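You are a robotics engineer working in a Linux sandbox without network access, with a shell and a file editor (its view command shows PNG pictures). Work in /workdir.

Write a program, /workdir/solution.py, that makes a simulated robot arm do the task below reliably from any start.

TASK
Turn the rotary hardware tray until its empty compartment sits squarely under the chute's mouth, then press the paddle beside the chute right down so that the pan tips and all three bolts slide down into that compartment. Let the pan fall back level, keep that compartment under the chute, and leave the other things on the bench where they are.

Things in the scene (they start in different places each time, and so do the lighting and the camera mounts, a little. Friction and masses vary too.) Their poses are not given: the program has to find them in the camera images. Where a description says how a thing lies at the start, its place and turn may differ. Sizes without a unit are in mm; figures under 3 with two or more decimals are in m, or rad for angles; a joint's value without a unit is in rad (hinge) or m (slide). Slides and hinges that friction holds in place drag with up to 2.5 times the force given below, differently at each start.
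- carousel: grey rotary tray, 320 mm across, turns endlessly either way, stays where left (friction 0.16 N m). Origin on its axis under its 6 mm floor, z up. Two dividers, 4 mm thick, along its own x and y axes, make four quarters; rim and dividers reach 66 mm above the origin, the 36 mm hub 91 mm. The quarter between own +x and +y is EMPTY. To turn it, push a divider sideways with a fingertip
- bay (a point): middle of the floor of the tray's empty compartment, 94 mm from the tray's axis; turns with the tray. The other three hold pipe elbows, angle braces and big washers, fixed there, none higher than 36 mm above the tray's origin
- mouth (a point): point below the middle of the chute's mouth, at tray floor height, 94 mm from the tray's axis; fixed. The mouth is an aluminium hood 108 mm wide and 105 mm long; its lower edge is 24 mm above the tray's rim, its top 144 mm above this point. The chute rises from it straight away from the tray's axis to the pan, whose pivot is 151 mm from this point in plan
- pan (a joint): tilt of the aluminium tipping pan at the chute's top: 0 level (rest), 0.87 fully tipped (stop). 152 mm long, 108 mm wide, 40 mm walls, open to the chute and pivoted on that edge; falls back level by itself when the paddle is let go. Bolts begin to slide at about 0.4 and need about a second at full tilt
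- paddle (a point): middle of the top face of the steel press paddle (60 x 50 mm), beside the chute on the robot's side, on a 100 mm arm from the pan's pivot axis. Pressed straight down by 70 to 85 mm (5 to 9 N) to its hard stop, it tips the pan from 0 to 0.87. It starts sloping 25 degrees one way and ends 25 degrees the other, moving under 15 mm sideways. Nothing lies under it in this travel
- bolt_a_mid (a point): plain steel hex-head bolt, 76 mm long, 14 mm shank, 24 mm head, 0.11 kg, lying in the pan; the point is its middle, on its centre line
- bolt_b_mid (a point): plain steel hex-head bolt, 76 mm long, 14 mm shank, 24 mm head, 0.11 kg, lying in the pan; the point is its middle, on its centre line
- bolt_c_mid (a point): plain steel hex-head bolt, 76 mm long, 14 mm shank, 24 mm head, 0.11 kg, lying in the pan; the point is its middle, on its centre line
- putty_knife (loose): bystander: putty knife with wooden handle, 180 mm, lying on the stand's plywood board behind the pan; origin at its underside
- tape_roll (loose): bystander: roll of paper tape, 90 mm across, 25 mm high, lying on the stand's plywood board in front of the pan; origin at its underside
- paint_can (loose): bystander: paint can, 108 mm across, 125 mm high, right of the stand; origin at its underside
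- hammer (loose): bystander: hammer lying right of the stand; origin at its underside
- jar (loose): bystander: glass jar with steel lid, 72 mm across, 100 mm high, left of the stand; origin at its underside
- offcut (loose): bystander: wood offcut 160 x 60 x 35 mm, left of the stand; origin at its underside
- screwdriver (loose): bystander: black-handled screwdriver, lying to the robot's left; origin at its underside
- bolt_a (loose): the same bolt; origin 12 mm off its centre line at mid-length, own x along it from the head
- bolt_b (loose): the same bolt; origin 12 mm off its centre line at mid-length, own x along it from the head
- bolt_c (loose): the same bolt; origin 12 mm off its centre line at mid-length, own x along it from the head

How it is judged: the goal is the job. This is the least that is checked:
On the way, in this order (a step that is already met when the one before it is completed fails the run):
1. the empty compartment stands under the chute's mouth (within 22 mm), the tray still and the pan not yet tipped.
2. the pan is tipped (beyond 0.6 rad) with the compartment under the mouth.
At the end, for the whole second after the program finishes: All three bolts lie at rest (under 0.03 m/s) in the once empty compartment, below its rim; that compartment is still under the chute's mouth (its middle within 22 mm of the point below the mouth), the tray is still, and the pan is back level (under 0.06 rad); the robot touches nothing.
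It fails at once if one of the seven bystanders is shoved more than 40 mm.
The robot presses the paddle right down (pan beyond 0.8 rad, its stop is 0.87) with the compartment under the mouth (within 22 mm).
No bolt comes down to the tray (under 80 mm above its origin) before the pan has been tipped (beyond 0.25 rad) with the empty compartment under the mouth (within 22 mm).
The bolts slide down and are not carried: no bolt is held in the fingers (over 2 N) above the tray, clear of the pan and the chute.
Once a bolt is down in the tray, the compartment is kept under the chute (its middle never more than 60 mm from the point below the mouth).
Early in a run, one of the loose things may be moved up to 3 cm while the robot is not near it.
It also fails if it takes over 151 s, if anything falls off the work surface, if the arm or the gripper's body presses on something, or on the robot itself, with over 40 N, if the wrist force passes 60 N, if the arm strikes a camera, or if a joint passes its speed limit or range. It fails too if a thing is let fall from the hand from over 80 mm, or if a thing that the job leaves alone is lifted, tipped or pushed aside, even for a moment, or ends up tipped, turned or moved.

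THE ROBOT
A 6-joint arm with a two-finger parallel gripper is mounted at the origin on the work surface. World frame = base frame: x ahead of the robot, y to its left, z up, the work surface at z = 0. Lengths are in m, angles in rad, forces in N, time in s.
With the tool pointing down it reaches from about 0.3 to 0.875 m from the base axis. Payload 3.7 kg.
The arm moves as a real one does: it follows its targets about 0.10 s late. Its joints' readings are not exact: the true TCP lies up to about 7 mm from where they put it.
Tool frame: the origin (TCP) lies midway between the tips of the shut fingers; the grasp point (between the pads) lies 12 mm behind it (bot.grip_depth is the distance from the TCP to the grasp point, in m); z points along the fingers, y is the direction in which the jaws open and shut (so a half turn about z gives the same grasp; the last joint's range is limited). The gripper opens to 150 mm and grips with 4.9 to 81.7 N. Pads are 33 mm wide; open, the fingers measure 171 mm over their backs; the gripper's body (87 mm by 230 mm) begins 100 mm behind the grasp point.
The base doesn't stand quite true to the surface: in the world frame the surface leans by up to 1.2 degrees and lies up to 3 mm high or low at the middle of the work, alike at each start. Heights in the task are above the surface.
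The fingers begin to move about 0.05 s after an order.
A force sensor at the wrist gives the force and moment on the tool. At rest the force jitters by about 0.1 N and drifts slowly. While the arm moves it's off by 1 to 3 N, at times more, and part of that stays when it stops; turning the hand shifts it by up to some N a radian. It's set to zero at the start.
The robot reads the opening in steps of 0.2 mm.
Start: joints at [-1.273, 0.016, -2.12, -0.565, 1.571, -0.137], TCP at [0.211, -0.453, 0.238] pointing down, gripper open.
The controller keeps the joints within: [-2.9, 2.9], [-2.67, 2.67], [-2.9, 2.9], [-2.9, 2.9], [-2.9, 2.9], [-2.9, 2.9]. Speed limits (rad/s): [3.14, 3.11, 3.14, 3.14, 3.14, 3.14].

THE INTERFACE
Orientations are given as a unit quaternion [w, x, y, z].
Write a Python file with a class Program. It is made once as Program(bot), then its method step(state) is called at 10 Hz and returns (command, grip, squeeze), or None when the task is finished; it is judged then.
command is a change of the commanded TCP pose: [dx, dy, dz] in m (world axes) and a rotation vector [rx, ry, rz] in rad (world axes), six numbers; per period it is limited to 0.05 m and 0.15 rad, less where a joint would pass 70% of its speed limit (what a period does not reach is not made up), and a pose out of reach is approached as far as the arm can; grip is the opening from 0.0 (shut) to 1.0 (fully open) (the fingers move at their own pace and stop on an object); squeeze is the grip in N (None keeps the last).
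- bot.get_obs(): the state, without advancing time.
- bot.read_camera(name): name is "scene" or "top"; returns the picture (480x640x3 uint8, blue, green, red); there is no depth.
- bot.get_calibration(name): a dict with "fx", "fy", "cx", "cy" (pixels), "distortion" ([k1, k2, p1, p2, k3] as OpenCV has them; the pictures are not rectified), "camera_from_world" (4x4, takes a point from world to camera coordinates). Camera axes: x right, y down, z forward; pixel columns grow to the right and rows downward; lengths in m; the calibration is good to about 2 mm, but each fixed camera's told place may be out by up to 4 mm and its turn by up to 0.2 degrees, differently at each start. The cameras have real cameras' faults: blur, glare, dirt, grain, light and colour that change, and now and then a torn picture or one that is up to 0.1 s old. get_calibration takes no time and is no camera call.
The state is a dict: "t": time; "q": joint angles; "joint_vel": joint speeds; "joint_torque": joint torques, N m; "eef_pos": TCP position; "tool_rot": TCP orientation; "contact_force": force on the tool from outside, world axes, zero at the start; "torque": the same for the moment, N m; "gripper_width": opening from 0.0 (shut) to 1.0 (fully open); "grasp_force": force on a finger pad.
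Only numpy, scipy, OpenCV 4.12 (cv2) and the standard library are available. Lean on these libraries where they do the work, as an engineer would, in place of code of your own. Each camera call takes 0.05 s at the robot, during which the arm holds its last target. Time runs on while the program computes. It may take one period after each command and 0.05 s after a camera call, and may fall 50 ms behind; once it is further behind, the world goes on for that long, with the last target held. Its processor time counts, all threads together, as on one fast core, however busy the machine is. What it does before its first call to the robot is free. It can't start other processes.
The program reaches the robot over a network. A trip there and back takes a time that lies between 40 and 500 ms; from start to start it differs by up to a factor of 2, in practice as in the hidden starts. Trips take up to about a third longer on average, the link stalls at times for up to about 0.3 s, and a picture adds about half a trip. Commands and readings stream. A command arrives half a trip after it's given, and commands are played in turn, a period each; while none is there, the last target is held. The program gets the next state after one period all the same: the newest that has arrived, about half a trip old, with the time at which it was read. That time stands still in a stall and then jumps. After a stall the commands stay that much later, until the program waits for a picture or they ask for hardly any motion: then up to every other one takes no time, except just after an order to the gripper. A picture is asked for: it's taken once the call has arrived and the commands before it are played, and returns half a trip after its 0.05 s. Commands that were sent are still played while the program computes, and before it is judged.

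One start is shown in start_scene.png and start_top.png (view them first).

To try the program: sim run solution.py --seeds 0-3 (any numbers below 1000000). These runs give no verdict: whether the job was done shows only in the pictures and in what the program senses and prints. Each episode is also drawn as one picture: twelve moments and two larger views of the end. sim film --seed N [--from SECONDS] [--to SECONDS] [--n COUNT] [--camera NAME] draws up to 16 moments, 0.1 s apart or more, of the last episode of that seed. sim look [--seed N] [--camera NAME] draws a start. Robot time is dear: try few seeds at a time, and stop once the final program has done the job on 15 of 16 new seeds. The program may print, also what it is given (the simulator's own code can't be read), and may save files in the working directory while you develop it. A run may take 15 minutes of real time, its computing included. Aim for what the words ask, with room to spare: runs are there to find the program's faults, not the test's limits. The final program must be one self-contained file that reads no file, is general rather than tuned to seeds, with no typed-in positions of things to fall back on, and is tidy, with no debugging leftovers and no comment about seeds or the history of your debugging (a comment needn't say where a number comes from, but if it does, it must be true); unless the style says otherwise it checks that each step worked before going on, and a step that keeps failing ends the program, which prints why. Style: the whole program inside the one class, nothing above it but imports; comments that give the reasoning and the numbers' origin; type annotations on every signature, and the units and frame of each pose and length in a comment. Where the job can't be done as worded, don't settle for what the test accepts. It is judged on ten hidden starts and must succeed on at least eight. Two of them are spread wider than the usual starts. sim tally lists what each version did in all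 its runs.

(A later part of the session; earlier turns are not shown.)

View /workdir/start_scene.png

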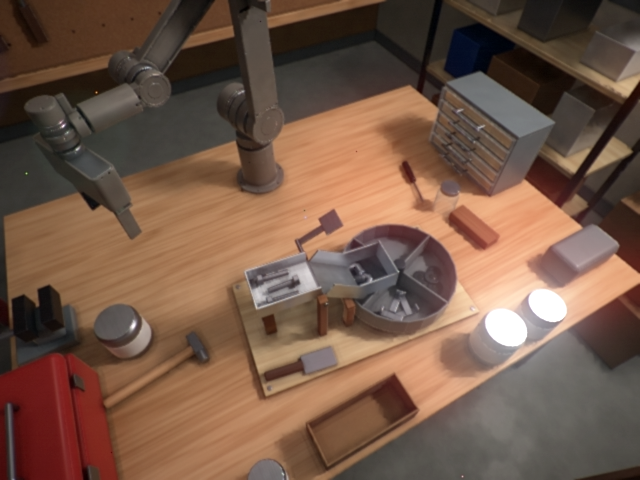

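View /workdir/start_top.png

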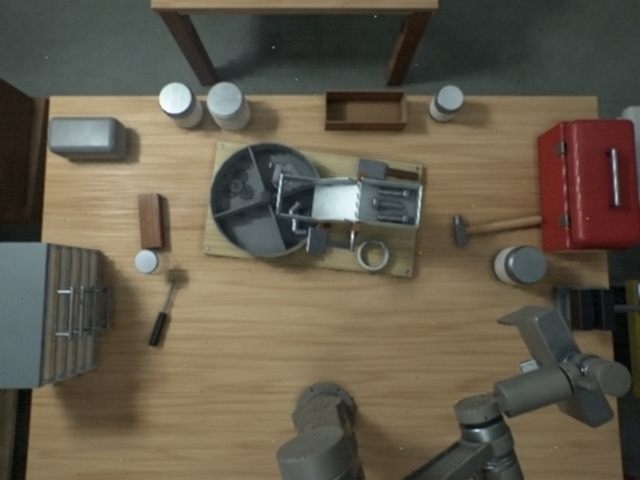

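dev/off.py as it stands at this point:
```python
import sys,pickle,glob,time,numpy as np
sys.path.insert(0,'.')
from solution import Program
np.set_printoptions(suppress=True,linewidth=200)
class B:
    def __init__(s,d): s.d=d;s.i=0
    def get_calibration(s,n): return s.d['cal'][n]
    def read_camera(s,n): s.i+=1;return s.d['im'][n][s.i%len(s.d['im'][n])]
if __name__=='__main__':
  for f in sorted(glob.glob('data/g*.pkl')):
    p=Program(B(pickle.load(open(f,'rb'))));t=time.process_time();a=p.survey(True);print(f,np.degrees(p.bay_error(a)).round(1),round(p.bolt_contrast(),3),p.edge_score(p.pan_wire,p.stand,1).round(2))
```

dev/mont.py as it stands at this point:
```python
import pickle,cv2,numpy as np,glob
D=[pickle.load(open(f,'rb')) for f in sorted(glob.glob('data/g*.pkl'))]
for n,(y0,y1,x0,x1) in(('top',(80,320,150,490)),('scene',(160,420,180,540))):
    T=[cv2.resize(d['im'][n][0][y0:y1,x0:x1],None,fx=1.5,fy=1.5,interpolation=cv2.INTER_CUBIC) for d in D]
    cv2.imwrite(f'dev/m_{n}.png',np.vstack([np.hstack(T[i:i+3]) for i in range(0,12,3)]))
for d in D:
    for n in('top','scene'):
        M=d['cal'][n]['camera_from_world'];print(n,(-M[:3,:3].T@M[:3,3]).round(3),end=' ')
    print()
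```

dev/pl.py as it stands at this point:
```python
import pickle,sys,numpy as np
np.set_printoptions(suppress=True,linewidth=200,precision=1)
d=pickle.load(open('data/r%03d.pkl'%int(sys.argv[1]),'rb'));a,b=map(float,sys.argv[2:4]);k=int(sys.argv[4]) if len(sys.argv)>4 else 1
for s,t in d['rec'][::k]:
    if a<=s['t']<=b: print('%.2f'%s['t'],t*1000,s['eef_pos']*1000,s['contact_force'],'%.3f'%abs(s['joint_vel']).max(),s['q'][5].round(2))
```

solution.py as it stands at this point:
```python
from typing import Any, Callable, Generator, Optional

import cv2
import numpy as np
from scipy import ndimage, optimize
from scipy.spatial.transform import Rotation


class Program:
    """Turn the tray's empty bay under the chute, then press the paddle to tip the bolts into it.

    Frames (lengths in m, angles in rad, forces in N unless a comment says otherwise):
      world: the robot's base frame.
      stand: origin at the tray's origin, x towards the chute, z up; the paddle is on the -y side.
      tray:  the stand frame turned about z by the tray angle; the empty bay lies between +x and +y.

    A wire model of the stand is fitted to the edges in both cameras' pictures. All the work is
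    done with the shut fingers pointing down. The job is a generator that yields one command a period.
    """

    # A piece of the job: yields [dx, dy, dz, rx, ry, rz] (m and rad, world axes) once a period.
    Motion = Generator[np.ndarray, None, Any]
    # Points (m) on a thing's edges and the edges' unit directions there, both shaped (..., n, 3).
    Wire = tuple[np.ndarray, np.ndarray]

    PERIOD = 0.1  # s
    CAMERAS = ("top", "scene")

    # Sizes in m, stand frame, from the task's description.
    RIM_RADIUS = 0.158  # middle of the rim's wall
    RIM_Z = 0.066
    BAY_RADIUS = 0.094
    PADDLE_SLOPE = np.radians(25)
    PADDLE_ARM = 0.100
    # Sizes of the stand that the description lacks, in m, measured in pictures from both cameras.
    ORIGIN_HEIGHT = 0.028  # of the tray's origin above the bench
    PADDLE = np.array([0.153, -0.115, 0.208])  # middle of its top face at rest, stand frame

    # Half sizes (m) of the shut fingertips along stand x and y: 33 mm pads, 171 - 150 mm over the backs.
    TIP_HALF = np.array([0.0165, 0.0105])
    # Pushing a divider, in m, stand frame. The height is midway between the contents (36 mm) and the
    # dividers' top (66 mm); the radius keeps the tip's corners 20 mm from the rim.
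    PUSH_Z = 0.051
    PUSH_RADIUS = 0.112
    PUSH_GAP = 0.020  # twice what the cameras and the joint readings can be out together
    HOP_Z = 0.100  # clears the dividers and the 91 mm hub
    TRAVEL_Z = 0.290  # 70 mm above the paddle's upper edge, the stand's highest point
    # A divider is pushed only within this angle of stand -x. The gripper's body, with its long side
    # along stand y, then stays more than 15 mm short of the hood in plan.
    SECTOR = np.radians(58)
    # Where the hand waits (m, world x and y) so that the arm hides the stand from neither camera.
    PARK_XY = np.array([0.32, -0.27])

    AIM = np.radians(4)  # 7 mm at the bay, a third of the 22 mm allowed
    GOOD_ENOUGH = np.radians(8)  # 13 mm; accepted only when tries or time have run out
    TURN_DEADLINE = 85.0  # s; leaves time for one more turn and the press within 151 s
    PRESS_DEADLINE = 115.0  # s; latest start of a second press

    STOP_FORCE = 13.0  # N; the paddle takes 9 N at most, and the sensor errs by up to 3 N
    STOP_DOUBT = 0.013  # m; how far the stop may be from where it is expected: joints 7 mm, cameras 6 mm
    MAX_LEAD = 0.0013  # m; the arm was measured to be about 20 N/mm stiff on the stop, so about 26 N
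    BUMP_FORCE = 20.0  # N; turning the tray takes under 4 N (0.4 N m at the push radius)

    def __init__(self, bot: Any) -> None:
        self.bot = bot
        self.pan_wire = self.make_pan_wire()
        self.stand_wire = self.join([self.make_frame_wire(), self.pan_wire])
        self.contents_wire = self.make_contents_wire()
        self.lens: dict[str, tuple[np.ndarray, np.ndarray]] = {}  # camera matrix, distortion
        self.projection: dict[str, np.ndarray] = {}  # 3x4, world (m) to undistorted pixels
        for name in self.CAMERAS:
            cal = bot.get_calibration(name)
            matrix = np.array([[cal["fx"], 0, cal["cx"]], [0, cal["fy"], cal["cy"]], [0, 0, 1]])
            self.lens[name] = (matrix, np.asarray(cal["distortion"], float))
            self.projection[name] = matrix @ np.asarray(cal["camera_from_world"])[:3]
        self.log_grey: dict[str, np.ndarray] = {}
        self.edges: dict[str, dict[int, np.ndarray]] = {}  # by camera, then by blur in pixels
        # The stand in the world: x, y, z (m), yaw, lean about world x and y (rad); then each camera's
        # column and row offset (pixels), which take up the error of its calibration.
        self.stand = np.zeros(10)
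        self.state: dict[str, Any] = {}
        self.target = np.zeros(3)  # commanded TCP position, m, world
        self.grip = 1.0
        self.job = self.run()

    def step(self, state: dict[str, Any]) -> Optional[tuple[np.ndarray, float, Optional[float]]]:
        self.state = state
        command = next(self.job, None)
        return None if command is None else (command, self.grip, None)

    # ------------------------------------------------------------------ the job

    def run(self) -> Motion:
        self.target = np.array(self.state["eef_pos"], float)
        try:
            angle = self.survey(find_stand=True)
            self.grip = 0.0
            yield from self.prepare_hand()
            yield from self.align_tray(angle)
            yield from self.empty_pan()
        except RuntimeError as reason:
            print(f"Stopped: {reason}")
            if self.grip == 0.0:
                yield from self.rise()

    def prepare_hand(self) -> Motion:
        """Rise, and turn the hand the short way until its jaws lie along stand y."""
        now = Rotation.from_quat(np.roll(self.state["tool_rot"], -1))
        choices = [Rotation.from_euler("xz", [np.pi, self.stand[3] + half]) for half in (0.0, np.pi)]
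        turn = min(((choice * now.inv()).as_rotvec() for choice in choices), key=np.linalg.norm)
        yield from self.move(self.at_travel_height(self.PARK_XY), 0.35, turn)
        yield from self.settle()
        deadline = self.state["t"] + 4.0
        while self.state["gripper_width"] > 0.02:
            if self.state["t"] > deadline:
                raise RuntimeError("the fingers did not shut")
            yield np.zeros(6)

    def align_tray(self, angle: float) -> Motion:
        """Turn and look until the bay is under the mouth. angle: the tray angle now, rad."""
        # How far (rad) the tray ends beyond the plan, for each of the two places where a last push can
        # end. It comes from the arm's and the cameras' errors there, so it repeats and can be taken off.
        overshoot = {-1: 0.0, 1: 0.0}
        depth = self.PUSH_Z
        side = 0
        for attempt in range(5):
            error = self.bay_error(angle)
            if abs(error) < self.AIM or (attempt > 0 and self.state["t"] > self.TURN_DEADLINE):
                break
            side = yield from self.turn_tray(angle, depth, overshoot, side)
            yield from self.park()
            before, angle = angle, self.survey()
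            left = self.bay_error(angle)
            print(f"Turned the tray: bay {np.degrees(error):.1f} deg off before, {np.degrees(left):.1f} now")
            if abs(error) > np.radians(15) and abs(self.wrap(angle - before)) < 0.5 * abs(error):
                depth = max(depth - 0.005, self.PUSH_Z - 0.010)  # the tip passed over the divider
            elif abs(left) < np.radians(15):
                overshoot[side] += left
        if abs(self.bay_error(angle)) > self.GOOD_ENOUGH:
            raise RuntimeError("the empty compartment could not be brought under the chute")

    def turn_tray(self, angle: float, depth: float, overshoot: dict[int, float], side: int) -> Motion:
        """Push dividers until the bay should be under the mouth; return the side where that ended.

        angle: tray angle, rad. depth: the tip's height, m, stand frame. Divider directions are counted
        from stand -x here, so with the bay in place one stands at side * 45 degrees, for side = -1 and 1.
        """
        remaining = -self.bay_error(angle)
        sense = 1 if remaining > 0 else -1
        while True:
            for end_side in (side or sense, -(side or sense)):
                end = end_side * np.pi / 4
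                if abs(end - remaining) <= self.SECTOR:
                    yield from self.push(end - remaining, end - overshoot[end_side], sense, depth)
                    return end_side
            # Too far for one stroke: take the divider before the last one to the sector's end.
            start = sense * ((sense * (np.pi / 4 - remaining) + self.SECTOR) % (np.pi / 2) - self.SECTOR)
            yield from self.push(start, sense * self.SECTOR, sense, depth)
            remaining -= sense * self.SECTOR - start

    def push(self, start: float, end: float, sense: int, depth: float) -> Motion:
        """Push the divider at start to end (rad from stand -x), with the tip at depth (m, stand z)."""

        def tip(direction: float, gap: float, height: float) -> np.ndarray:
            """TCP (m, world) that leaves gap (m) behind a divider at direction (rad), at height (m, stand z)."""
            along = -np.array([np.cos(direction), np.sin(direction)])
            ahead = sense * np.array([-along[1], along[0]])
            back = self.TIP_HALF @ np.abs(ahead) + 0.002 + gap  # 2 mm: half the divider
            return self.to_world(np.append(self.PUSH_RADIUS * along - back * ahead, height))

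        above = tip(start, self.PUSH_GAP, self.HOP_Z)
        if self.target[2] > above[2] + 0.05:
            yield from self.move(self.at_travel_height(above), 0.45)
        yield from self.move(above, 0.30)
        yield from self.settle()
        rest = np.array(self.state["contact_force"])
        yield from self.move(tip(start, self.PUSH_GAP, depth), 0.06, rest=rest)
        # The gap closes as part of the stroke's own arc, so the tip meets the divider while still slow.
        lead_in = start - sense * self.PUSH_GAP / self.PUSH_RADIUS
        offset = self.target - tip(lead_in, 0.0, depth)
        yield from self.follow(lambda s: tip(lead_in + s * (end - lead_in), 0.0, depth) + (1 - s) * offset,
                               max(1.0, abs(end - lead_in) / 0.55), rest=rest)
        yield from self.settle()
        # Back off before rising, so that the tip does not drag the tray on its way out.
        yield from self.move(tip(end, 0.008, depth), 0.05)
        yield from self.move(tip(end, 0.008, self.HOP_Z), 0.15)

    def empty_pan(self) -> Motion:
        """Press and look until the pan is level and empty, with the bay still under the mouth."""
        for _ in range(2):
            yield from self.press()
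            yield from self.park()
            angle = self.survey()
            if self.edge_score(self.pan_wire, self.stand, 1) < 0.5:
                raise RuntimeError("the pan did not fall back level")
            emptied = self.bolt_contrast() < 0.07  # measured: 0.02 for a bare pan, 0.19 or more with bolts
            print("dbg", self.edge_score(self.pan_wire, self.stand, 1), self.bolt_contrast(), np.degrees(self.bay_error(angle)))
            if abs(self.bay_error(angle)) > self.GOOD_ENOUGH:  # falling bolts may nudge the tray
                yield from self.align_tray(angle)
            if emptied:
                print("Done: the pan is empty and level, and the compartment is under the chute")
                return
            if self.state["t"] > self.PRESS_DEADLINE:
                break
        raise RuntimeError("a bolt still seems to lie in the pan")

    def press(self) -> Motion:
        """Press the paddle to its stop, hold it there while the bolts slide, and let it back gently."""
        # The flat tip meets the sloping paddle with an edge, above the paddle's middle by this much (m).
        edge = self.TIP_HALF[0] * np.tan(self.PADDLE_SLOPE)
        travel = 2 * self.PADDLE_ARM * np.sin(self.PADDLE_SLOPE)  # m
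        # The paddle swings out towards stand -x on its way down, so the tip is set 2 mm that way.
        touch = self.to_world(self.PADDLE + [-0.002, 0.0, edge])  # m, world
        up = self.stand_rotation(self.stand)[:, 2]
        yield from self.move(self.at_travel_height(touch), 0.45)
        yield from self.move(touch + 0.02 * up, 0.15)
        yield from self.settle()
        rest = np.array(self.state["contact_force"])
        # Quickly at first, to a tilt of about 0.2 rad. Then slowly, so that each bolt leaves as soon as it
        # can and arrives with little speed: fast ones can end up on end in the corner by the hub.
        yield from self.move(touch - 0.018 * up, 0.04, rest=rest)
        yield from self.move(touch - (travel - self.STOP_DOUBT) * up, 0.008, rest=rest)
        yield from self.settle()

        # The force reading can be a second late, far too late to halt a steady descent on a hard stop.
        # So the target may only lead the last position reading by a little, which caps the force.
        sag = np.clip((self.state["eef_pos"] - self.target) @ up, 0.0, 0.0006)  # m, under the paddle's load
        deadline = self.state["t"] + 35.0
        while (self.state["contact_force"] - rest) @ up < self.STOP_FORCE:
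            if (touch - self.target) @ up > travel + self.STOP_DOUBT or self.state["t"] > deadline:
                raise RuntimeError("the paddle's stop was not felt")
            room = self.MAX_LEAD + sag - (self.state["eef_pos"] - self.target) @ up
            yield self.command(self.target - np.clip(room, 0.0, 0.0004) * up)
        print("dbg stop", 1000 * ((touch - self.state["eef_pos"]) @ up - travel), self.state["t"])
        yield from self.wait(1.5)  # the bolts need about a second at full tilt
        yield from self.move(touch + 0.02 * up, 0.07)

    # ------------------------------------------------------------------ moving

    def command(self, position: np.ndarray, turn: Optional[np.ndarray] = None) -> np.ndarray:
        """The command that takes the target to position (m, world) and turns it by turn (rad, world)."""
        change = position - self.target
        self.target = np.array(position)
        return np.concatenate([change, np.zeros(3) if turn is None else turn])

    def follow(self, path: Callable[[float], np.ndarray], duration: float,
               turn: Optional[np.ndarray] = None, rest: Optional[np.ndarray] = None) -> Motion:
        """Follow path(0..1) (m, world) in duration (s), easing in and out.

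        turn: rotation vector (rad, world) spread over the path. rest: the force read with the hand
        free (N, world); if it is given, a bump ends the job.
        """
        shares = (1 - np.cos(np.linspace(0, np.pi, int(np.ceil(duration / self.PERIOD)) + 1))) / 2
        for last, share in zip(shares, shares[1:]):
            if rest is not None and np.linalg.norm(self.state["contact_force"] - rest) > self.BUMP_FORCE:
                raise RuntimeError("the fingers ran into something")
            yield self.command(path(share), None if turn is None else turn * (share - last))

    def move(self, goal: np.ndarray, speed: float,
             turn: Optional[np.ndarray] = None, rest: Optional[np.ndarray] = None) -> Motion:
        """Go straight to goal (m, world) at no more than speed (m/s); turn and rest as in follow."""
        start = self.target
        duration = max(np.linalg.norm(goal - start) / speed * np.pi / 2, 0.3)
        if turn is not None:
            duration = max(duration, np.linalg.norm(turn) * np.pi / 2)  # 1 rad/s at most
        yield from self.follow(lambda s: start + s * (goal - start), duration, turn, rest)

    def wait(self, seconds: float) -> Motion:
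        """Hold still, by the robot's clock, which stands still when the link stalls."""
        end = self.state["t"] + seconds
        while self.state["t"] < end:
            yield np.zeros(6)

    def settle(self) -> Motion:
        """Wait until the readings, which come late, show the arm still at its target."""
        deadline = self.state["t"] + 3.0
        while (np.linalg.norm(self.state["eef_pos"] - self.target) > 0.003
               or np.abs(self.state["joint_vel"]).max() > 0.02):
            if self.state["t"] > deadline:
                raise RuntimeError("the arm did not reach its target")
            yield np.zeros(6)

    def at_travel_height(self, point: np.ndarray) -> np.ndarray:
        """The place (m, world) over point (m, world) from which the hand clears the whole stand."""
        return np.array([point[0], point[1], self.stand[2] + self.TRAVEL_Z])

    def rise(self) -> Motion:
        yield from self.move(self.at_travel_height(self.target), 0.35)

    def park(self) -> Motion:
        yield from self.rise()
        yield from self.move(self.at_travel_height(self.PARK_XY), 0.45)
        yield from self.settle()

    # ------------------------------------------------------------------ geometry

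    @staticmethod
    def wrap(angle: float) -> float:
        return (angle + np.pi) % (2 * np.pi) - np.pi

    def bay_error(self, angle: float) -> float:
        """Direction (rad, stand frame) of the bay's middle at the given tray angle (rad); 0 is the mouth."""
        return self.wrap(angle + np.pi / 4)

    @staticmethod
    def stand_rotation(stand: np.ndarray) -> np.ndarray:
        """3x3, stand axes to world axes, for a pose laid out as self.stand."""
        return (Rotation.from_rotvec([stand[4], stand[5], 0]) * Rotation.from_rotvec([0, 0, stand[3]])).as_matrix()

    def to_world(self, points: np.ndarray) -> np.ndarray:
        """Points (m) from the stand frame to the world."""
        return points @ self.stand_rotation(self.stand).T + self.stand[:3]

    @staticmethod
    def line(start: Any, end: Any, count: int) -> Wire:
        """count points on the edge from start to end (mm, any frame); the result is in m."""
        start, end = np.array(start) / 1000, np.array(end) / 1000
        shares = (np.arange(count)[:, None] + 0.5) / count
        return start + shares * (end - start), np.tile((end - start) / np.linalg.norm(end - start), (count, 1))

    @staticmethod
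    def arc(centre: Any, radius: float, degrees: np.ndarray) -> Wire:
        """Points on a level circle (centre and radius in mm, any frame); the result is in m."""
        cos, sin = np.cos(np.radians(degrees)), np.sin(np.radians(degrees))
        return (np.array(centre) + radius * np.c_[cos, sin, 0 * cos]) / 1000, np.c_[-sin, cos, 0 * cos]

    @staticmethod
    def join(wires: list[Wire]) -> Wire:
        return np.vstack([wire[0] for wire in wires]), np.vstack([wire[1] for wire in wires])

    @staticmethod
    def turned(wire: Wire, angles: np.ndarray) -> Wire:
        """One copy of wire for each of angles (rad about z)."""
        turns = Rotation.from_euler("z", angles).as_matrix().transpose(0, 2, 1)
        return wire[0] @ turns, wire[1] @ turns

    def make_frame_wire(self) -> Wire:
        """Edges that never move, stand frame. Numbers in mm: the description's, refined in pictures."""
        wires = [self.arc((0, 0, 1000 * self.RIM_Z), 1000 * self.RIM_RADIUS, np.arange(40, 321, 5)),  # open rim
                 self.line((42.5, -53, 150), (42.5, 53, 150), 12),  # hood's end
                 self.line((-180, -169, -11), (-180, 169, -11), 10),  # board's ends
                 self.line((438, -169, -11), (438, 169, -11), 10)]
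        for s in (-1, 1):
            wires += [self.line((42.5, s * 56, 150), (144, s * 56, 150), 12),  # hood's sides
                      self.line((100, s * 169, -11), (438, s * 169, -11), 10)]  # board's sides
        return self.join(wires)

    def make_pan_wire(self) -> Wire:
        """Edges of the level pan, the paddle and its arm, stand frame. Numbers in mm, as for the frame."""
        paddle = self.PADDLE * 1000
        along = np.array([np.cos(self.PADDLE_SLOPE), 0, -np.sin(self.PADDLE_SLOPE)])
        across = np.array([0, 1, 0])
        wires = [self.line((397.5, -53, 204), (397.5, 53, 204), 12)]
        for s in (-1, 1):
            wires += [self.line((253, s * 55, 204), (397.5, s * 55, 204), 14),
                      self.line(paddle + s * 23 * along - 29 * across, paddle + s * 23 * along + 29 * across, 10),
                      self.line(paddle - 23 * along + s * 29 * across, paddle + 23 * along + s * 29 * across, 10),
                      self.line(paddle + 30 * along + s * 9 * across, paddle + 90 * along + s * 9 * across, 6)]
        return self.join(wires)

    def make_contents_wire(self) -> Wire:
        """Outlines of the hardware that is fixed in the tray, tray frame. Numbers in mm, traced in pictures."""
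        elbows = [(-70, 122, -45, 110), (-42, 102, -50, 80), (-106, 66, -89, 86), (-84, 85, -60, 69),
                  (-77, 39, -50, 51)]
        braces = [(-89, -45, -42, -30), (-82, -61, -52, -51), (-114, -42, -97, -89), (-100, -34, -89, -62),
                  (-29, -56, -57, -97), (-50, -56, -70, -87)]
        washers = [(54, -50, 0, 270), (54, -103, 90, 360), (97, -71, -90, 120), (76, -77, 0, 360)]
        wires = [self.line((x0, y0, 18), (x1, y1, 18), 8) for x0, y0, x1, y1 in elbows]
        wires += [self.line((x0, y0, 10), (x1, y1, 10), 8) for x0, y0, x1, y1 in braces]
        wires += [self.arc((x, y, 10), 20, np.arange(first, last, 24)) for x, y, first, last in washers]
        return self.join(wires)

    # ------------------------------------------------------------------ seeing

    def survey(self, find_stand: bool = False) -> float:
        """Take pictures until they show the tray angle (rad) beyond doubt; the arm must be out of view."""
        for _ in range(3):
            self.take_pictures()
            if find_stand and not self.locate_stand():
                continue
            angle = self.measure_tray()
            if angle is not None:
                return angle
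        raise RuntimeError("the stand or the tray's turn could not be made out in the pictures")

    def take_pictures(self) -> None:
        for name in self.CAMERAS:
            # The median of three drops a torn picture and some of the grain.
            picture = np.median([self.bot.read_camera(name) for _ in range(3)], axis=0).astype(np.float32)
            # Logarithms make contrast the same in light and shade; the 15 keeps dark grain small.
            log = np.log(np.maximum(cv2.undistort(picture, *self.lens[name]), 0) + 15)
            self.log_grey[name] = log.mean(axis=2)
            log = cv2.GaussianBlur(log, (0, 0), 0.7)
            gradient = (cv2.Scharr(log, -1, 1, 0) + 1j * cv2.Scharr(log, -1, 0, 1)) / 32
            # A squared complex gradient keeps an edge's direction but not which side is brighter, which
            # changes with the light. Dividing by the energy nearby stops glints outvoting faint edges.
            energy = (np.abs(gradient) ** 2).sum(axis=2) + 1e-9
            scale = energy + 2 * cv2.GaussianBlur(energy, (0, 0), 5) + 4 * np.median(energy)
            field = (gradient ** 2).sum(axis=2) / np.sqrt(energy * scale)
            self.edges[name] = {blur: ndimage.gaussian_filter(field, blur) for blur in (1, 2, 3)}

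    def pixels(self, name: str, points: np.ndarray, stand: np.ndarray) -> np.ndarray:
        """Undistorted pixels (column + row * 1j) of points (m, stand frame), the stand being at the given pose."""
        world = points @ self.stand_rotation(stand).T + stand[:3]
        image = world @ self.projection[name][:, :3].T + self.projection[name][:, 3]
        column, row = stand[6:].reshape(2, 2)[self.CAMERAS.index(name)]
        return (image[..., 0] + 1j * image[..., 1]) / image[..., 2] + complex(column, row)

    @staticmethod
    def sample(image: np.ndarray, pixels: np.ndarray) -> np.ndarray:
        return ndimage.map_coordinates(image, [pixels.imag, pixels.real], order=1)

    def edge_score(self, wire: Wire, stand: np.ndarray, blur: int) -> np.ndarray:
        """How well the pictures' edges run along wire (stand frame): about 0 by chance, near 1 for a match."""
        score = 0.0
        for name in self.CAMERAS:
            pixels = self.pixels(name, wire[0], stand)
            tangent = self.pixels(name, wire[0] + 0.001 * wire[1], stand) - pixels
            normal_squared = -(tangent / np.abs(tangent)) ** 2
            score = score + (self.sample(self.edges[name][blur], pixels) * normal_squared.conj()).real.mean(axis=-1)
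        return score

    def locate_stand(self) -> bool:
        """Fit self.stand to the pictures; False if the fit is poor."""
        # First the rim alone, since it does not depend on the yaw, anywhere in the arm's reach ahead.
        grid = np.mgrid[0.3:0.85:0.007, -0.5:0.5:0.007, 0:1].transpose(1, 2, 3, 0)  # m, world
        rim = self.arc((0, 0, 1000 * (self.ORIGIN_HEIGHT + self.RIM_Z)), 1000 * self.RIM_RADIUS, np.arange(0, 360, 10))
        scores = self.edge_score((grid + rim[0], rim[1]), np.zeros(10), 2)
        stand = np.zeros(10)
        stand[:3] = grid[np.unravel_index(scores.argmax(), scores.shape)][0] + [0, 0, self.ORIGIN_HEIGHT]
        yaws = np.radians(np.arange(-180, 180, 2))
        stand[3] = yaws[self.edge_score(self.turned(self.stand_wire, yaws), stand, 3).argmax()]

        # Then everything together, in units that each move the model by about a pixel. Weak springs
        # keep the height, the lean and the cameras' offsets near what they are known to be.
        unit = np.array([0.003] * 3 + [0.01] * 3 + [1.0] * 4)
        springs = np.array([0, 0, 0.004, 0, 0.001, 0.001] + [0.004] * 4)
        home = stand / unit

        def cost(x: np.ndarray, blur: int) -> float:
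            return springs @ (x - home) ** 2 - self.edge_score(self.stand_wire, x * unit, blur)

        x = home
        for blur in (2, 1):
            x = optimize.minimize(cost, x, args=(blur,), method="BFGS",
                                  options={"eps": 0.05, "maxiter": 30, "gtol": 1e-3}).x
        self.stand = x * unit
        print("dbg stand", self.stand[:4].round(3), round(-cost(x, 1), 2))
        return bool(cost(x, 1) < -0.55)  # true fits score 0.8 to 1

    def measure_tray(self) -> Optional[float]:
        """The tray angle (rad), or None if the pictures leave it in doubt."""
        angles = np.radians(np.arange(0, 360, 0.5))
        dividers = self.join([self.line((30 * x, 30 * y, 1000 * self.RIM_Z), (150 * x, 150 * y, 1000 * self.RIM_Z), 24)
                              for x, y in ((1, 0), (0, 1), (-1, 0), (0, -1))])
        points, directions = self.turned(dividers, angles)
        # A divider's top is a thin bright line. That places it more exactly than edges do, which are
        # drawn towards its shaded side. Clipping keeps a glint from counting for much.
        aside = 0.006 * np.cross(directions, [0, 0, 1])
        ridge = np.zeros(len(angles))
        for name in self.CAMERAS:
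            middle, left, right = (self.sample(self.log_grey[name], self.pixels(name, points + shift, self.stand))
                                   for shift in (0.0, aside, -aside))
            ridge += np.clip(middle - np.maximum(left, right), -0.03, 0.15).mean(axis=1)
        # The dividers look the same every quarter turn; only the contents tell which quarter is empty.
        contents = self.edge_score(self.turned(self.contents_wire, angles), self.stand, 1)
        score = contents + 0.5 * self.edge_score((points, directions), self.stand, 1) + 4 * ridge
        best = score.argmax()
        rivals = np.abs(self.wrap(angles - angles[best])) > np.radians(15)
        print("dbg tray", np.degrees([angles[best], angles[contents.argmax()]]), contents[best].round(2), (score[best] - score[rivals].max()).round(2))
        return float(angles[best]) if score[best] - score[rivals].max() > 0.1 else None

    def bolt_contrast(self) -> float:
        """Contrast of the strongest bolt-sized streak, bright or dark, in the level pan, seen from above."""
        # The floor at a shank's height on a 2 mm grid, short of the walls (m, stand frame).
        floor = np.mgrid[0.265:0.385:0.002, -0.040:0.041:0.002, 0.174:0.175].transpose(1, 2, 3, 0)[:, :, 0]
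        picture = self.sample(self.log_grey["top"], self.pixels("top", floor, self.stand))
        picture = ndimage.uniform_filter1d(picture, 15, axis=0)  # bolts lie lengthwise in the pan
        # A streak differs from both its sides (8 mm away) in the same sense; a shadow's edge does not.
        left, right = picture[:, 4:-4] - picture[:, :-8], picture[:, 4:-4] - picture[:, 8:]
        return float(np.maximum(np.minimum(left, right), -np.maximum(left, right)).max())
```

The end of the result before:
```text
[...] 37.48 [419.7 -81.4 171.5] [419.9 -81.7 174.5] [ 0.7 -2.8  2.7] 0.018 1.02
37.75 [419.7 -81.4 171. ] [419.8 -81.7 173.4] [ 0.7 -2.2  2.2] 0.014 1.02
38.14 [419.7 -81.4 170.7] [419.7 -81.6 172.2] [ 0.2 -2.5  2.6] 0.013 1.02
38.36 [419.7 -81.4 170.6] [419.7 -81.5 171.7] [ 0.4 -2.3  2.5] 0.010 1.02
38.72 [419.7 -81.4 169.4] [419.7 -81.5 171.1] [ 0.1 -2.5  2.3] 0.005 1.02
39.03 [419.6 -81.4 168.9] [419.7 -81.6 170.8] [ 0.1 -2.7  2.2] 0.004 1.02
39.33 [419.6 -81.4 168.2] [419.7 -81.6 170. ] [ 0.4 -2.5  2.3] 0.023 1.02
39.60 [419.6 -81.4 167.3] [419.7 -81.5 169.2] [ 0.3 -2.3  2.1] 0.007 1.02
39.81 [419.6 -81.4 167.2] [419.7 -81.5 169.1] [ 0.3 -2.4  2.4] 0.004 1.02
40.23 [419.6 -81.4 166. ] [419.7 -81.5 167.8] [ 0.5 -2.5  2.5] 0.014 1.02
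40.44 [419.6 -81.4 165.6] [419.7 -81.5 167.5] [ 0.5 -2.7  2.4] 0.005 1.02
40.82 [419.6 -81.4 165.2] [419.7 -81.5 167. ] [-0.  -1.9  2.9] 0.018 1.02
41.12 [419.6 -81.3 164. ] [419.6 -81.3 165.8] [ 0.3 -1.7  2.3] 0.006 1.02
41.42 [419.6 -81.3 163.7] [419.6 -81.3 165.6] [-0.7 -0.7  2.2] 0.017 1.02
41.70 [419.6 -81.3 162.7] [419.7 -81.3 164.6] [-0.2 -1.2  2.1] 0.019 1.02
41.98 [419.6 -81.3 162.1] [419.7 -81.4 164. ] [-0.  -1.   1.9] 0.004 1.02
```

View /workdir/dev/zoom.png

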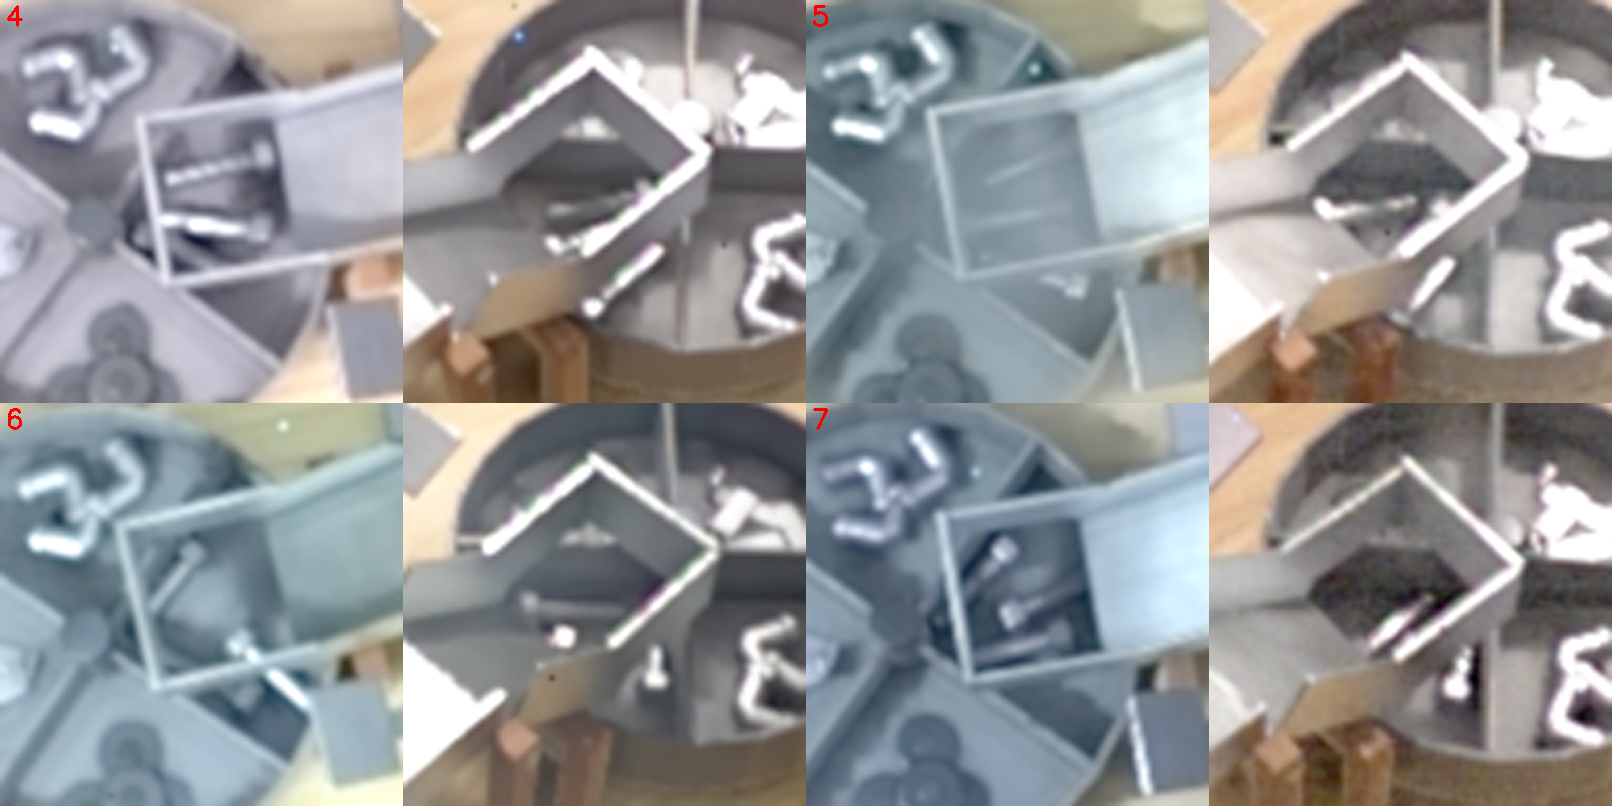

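```bash
cd /workdir; python3 - <<'E'
import re
s=open('solution.py').read()
s=re.sub(r' *print\("dbg.*\n','',s)
def R(a,b):
    global s
    assert a in s,a
    s=s.replace(a,b)
R('''    # Where the hand waits (m, world x and y) so that the arm hides the stand from neither camera.
    PARK_XY = np.array([0.32, -0.27])
''','')
R("self.PARK_XY","self.home")
R('''        self.grip = 1.0
''','''        self.home = np.zeros(3)  # the TCP's start, m, world; there the arm hides the stand from neither camera
        self.grip = 1.0
''')
R('''        self.target = np.array(self.state["eef_pos"], float)
''','''        self.home = np.array(self.state["eef_pos"], float)
        self.target = self.home.copy()
''')
R('''            if self.grip == 0.0:
''','''            if not np.array_equal(self.target, self.home):  # leave nothing touched
''')
R('''    TURN_DEADLINE = 85.0  # s; leaves time for one more turn and the press within 151 s
    PRESS_DEADLINE = 115.0  # s; latest start of a second press
''','''    # Latest times (s) to begin another try within the 151 s allowed. With their pictures, a turn takes
    # up to about 30 s and a press up to about 45 s.
    TURN_DEADLINE = 65.0
    PRESS_DEADLINE = 95.0
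    RETURN_DEADLINE = 115.0  # for turning the tray back after the press
''')
R("self.align_tray(angle)\n            yield from self.empty","self.align_tray(angle, self.TURN_DEADLINE)\n            yield from self.empty")
R("self.align_tray(angle)","self.align_tray(angle, self.RETURN_DEADLINE)")
R("angle: float) -> Motion:\n        \"\"\"Turn and look until the bay is under the mouth. angle: the tray angle now, rad.","angle: float, deadline: float) -> Motion:\n        \"\"\"Turn and look until the bay is under the mouth. angle: the tray angle now, rad; deadline: s.")
R("for attempt in range(5)","for _ in range(4)")
R('''abs(error) < self.AIM or (attempt > 0 and self.state["t"] > self.TURN_DEADLINE)''','''abs(error) < self.AIM or self.state["t"] > deadline''')
R("AIM = np.radians(4)  # 7 mm at the bay, a third of the 22 mm allowed","AIM = np.radians(4.25)  # 7 mm at the bay, a third of the 22 mm allowed")
R("# m; the arm was measured to be about 20 N/mm stiff on the stop, so about 26 N","# m; the arm is about 20 N/mm stiff on the stop (measured), so the wrist sees about 30 N")
R('deadline = self.state["t"] + 3.0','deadline = self.state["t"] + 5.0')
R('''self.pan_wire, self.stand, 1) < 0.5:''','''self.pan_wire, self.stand, 1) < 0.5:  # a level pan scores 0.8 to 1''')
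R('''        return float(angles[best]) if score[best] - score[rivals].max() > 0.1 else None''','''        margin = score[best] - score[rivals].max()  # about 0.2 to 0.5 in usable pictures
        return float(angles[best]) if margin > 0.08 else None''')
R("        home = stand / unit","        guess = stand / unit");R("(x - home)","(x - guess)");R("x = home\n","x = guess\n")
R('''        self.stand = x * unit
''','''        self.stand = x * unit
''')
R("        above = tip(start, self.PUSH_GAP, self.HOP_Z)\n        if self.target[2] > above[2] + 0.05:\n","        above = tip(start, self.PUSH_GAP, self.HOP_Z)\n        if self.target[2] > above[2] + 0.05:  # coming from outside the tray, not from the stroke before\n")
R("        yield from self.follow(lambda s: tip(lead_in","        # At 0.55 rad/s on average, easing out, the tray's friction keeps it from coasting on.\n        yield from self.follow(lambda s: tip(lead_in")
open('solution.py','w').write(s)
E
cat > dev/stress.py <<'E'
from off import *
import cv2
rng=np.random.default_rng(0)
for f in sorted(glob.glob('data/g*.pkl')):
    d=pickle.load(open(f,'rb'));p=Program(B(d));a0=p.survey(True);s0=p.stand;o=[]
    for mode in range(3):
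        def deg(i):
            i=i.astype('f4')
            if mode==0: i=cv2.GaussianBlur(i,(0,0),1.2)+rng.normal(0,5,i.shape)
            if mode==1: i=i*.35+rng.normal(0,3,i.shape)
            if mode==2: i=i*.8+110+rng.normal(0,4,i.shape)
            return i.clip(0,255).astype('u1')
        e=dict(cal=d['cal'],im={n:[deg(v[k%2]) for k in range(3)] for n,v in d['im'].items()});q=Program(B(e))
        try: a=q.survey(True);o.append((round(float(np.degrees(q.wrap(a-a0))),1),round(1000*float(np.linalg.norm(q.to_world(q.PADDLE)-p.to_world(p.PADDLE))),1)))
        except RuntimeError: o.append('refused')
    print(f,o)
E
python3 dev/stress.py
cat solution.py dev/tail.py > dev/branch.py; cat >> dev/branch.py <<'E'
Program.AIM=np.radians(1.7)
_n=[0];_bc=Program.bolt_contrast
def _f(s):
    _n[0]+=1;return 1.0 if _n[0]==1 else _bc(s)
Program.bolt_contrast=_f
E
sim run dev/branch.py --seeds 8
```

```text
data/g000.pkl [(0.0, 1.1), (0.0, 0.2), (-0.5, 0.7)]
data/g001.pkl [(0.0, 0.5), (0.0, 0.1), (-0.5, 0.3)]
data/g002.pkl [(-0.5, 0.6), (0.0, 0.1), (0.0, 0.2)]
data/g003.pkl [(0.0, 0.3), (1.0, 0.4), (0.5, 0.5)]
data/g004.pkl [(-0.5, 0.7), (0.0, 0.1), (0.0, 0.6)]
data/g005.pkl [(0.0, 1.2), (0.0, 0.2), (0.0, 0.3)]
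data/g006.pkl [(0.0, 0.3), (0.0, 0.3), (0.0, 0.4)]
data/g007.pkl [(1.0, 0.5), (0.0, 0.3), (0.5, 0.3)]
data/g008.pkl [(-0.5, 1.2), (0.0, 0.2), (0.0, 0.8)]
data/g009.pkl [(-0.5, 0.4), (0.0, 0.1), (0.0, 0.4)]
data/g010.pkl [(0.0, 0.5), (-0.5, 0.2), (-0.5, 0.3)]
data/g011.pkl [(0.5, 0.7), (0.0, 0.6), (0.0, 3.2)]
seed 8: ran (114.48 s, 0.88 s of it while the program computed)
  peaks (forces smoothed over 0.04 s; joint_speed as a share of its limit): {'wrist_N': 22.05, 'joint_speed': 0.41}
  printed:
    Turned the tray: bay 179.0 deg off before, -3.5 now
    Turned the tray: bay -3.5 deg off before, -1.0 now
    Done: the pan is empty and level, and the compartment is under the chute
    log 8
seed 8 drawn, picture: /workdir/pics/film_21_8.png
1 run
```

```bash
cd /workdir; python3 -c "
import pickle,numpy as np
for k in range(1,9):
    r=pickle.load(open('data/r%03d.pkl'%k,'rb'))['rec'];F=np.array([s['contact_force'] for s,_ in r]);z=np.array([s['eef_pos'][2] for s,_ in r])
    print(k,F[:,2].max().round(1),'in tray |F|,Fz',np.linalg.norm(F[z<.1],axis=1).max().round(1),F[z<.1,2].max().round(1),'q6',max(abs(s['q'][5]) for s,_ in r).round(2))
"; sim run solution.py --seeds 100-103
cat > dev/crop.py <<'E'
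import sys,glob,cv2,numpy as np
o=[]
for s in sys.argv[1:]:
    im=cv2.imread(sorted(glob.glob(f'pics/film_*_{s}.png'))[-1])[675:]
    a=im[105:275,170:440].astype('f4');b=im[160:330,780:1020].astype('f4')
    r=np.hstack([255*(x/np.percentile(x,99.7)).clip(0,1)**.8 for x in(a,b)]).astype('u1')
    r=cv2.resize(r,None,fx=3,fy=3,interpolation=cv2.INTER_CUBIC);cv2.putText(r,s,(5,25),0,.9,(0,0,255),2);o.append(r)
cv2.imwrite('dev/crop.png',np.vstack(o))
E
python3 dev/crop.py 100 101 102 103
```

View /workdir/dev/crop.png

```text
1 18.2 in tray |F|,Fz 6.0 2.5 q6 2.2
2 23.9 in tray |F|,Fz 3.8 0.8 q6 2.1
3 25.4 in tray |F|,Fz 3.2 1.1 q6 1.64
4 29.1 in tray |F|,Fz 3.2 1.1 q6 1.64
5 27.4 in tray |F|,Fz 4.7 1.6 q6 1.77
6 24.8 in tray |F|,Fz 3.3 1.4 q6 1.82
7 27.1 in tray |F|,Fz 3.6 1.1 q6 1.73
8 18.7 in tray |F|,Fz 4.1 1.8 q6 2.2
seed 100: ran (57.66 s, 0.92 s of it while the program computed)
  peaks (forces smoothed over 0.04 s; joint_speed as a share of its limit): {'wrist_N': 27.17, 'joint_speed': 0.41}
  printed:
    Turned the tray: bay 72.5 deg off before, -3.5 now
    Done: the pan is empty and level, and the compartment is under the chute
seed 101: ran (65.79 s, 0.72 s of it while the program computed)
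  peaks (forces smoothed over 0.04 s; joint_speed as a share of its limit): {'wrist_N': 24.94, 'joint_speed': 0.38}
  printed:
    Turned the tray: bay 68.5 deg off before, -2.5 now
    Done: the pan is empty and level, and the compartment is under the chute
seed 102: ran (74.16 s, 0.68 s of it while the program computed)
  peaks (forces smoothed over 0.04 s; joint_speed as a share of its limit): {'wrist_N': 29.85, 'joint_speed': 0.39}
  printed:
    Turned the tray: bay 173.5 deg off before, -2.0 now
    Done: the pan is empty and level, and the compartment is under the chute
seed 103: ran (59.52 s, 0.77 s of it while the program computed)
  peaks (forces smoothed over 0.04 s; joint_speed as a share of its limit): {'wrist_N': 30.91, 'joint_speed': 0.39}
  printed:
    Turned the tray: bay -97.5 deg off before, -2.5 now
    Done: the pan is empty and level, and the compartment is under the chute
seed 100 drawn, picture: /workdir/pics/film_25_100.png
seed 101 drawn, picture: /workdir/pics/film_25_101.png
seed 102 drawn, picture: /workdir/pics/film_25_102.png
seed 103 drawn, picture: /workdir/pics/film_25_103.png
4 run
```

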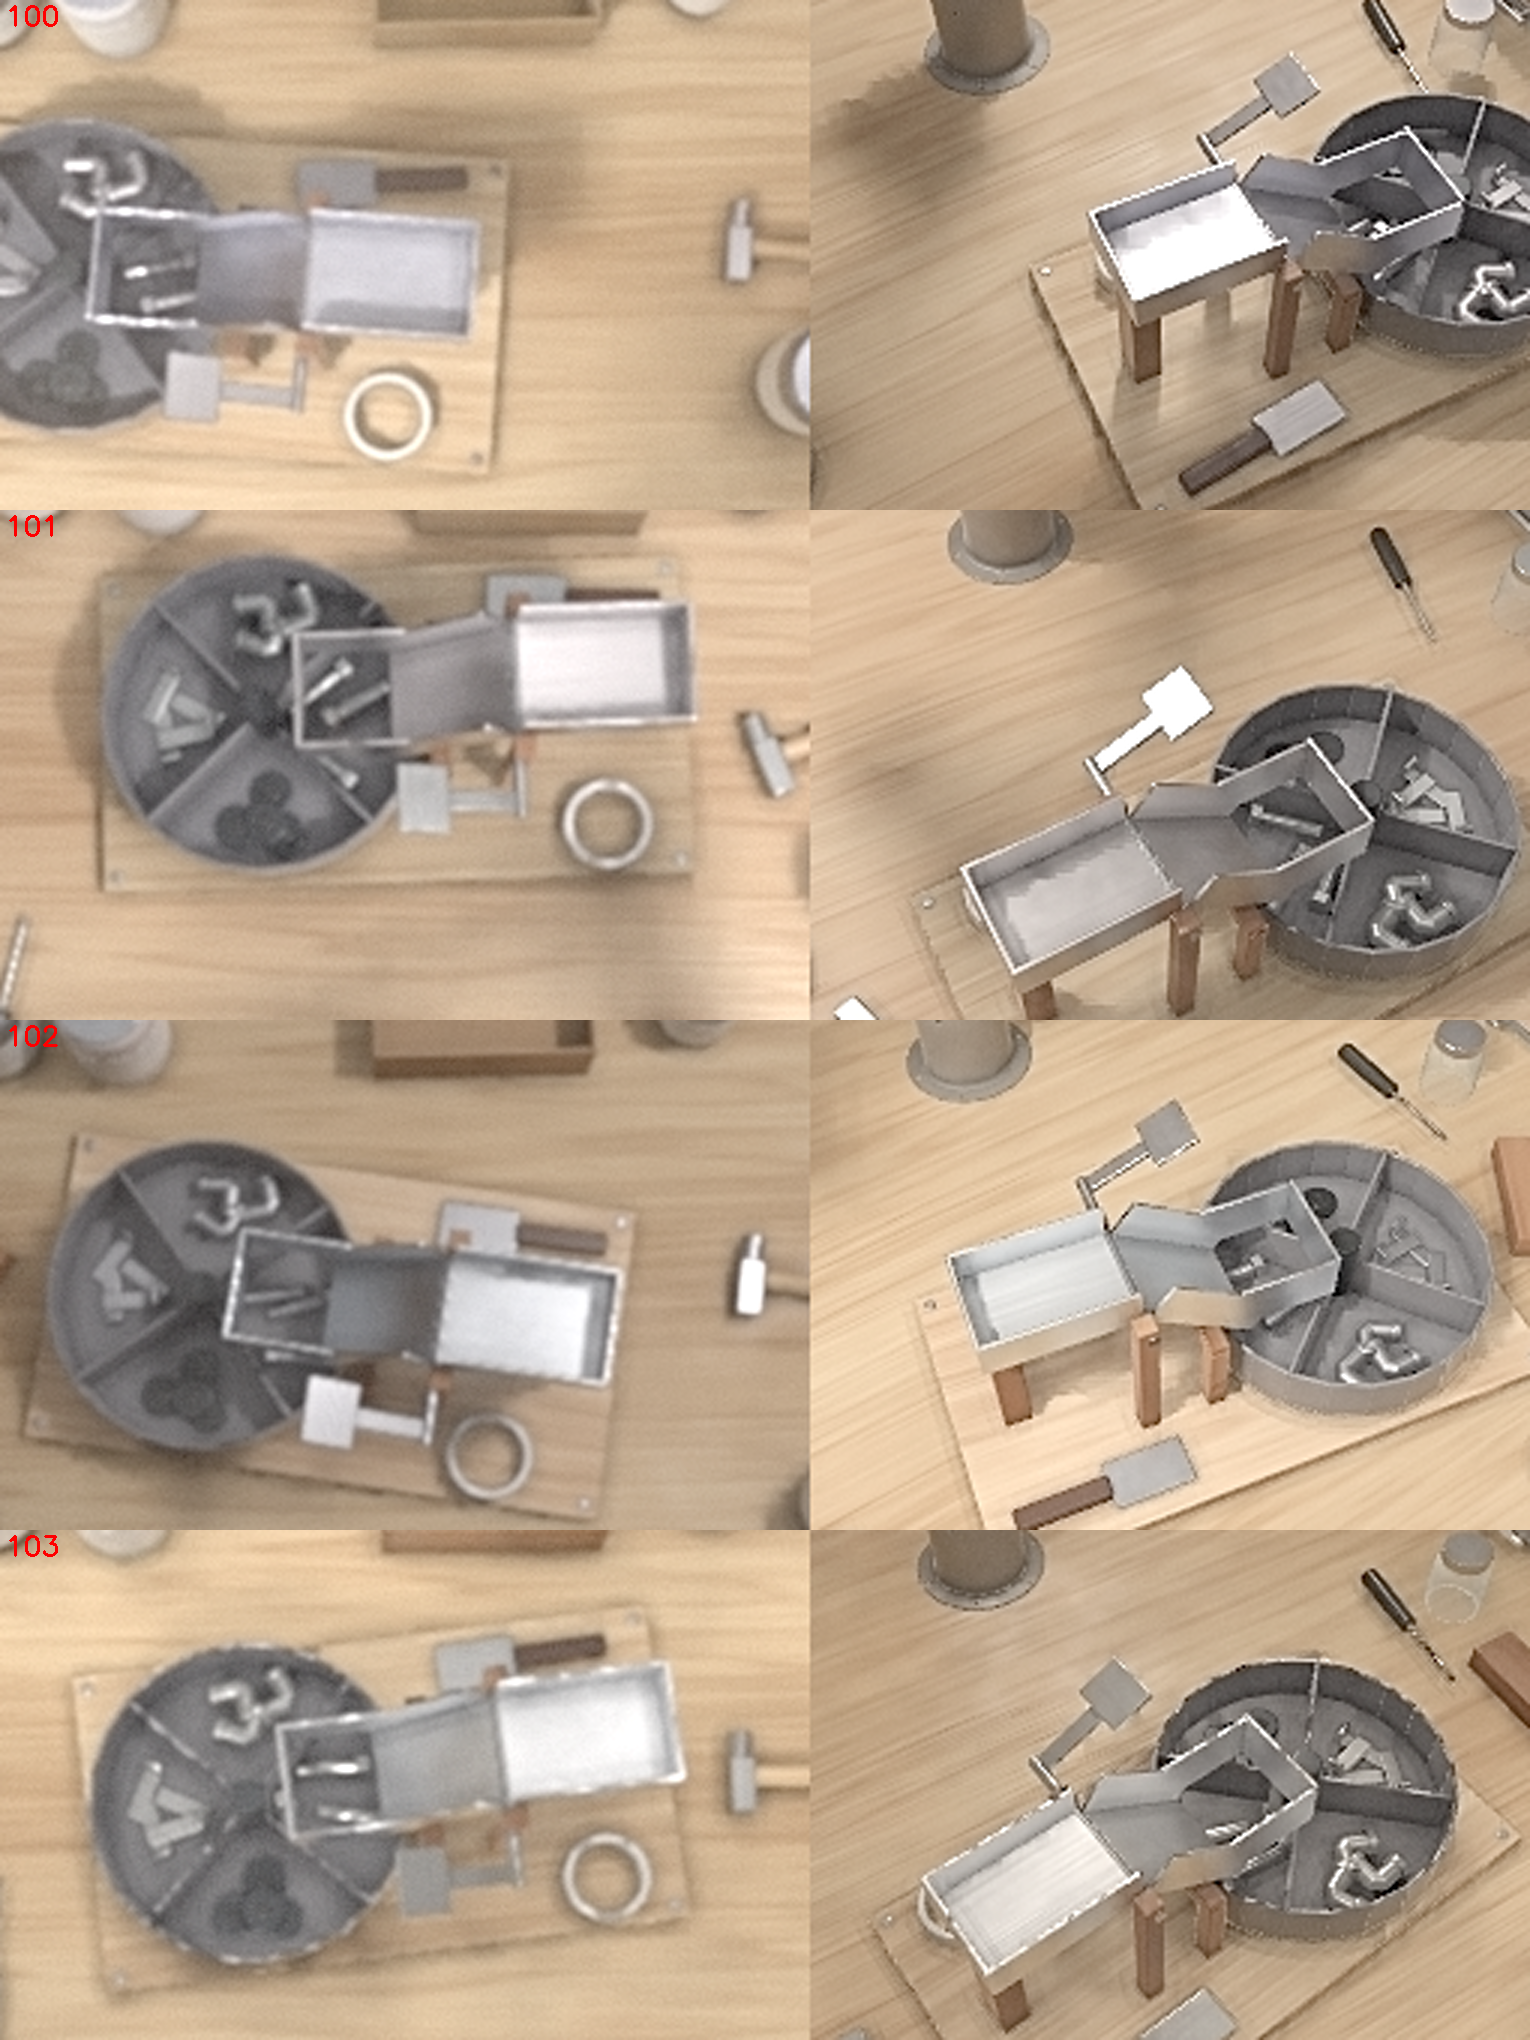

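```bash
cd /workdir; sim film --seed 103 --from 59 --to 59.5 --n 1 --camera top;  sim film --seed 103 --from 59 --to 59.5 --n 1 --camera scene; python3 -c "
import cv2,glob,numpy as np
for f in sorted(glob.glob('pics/part_*_103.png')): print(f,cv2.imread(f).shape)
im=cv2.imread('pics/film_25_103.png')[675:]
a=im[150:240,230:320];b=im[200:290,880:970]
cv2.imwrite('dev/a.png',cv2.resize(np.hstack([255*(x/x.max())**.7 for x in(a,b)]).astype('u1'),None,fx=8,fy=8,interpolation=cv2.INTER_CUBIC))"
```

View /workdir/dev/a.png

```text
picture: /workdir/pics/part_3_103.png
picture: /workdir/pics/part_4_103.png
pics/part_3_103.png (450, 1200, 3)
pics/part_4_103.png (450, 1200, 3)
```

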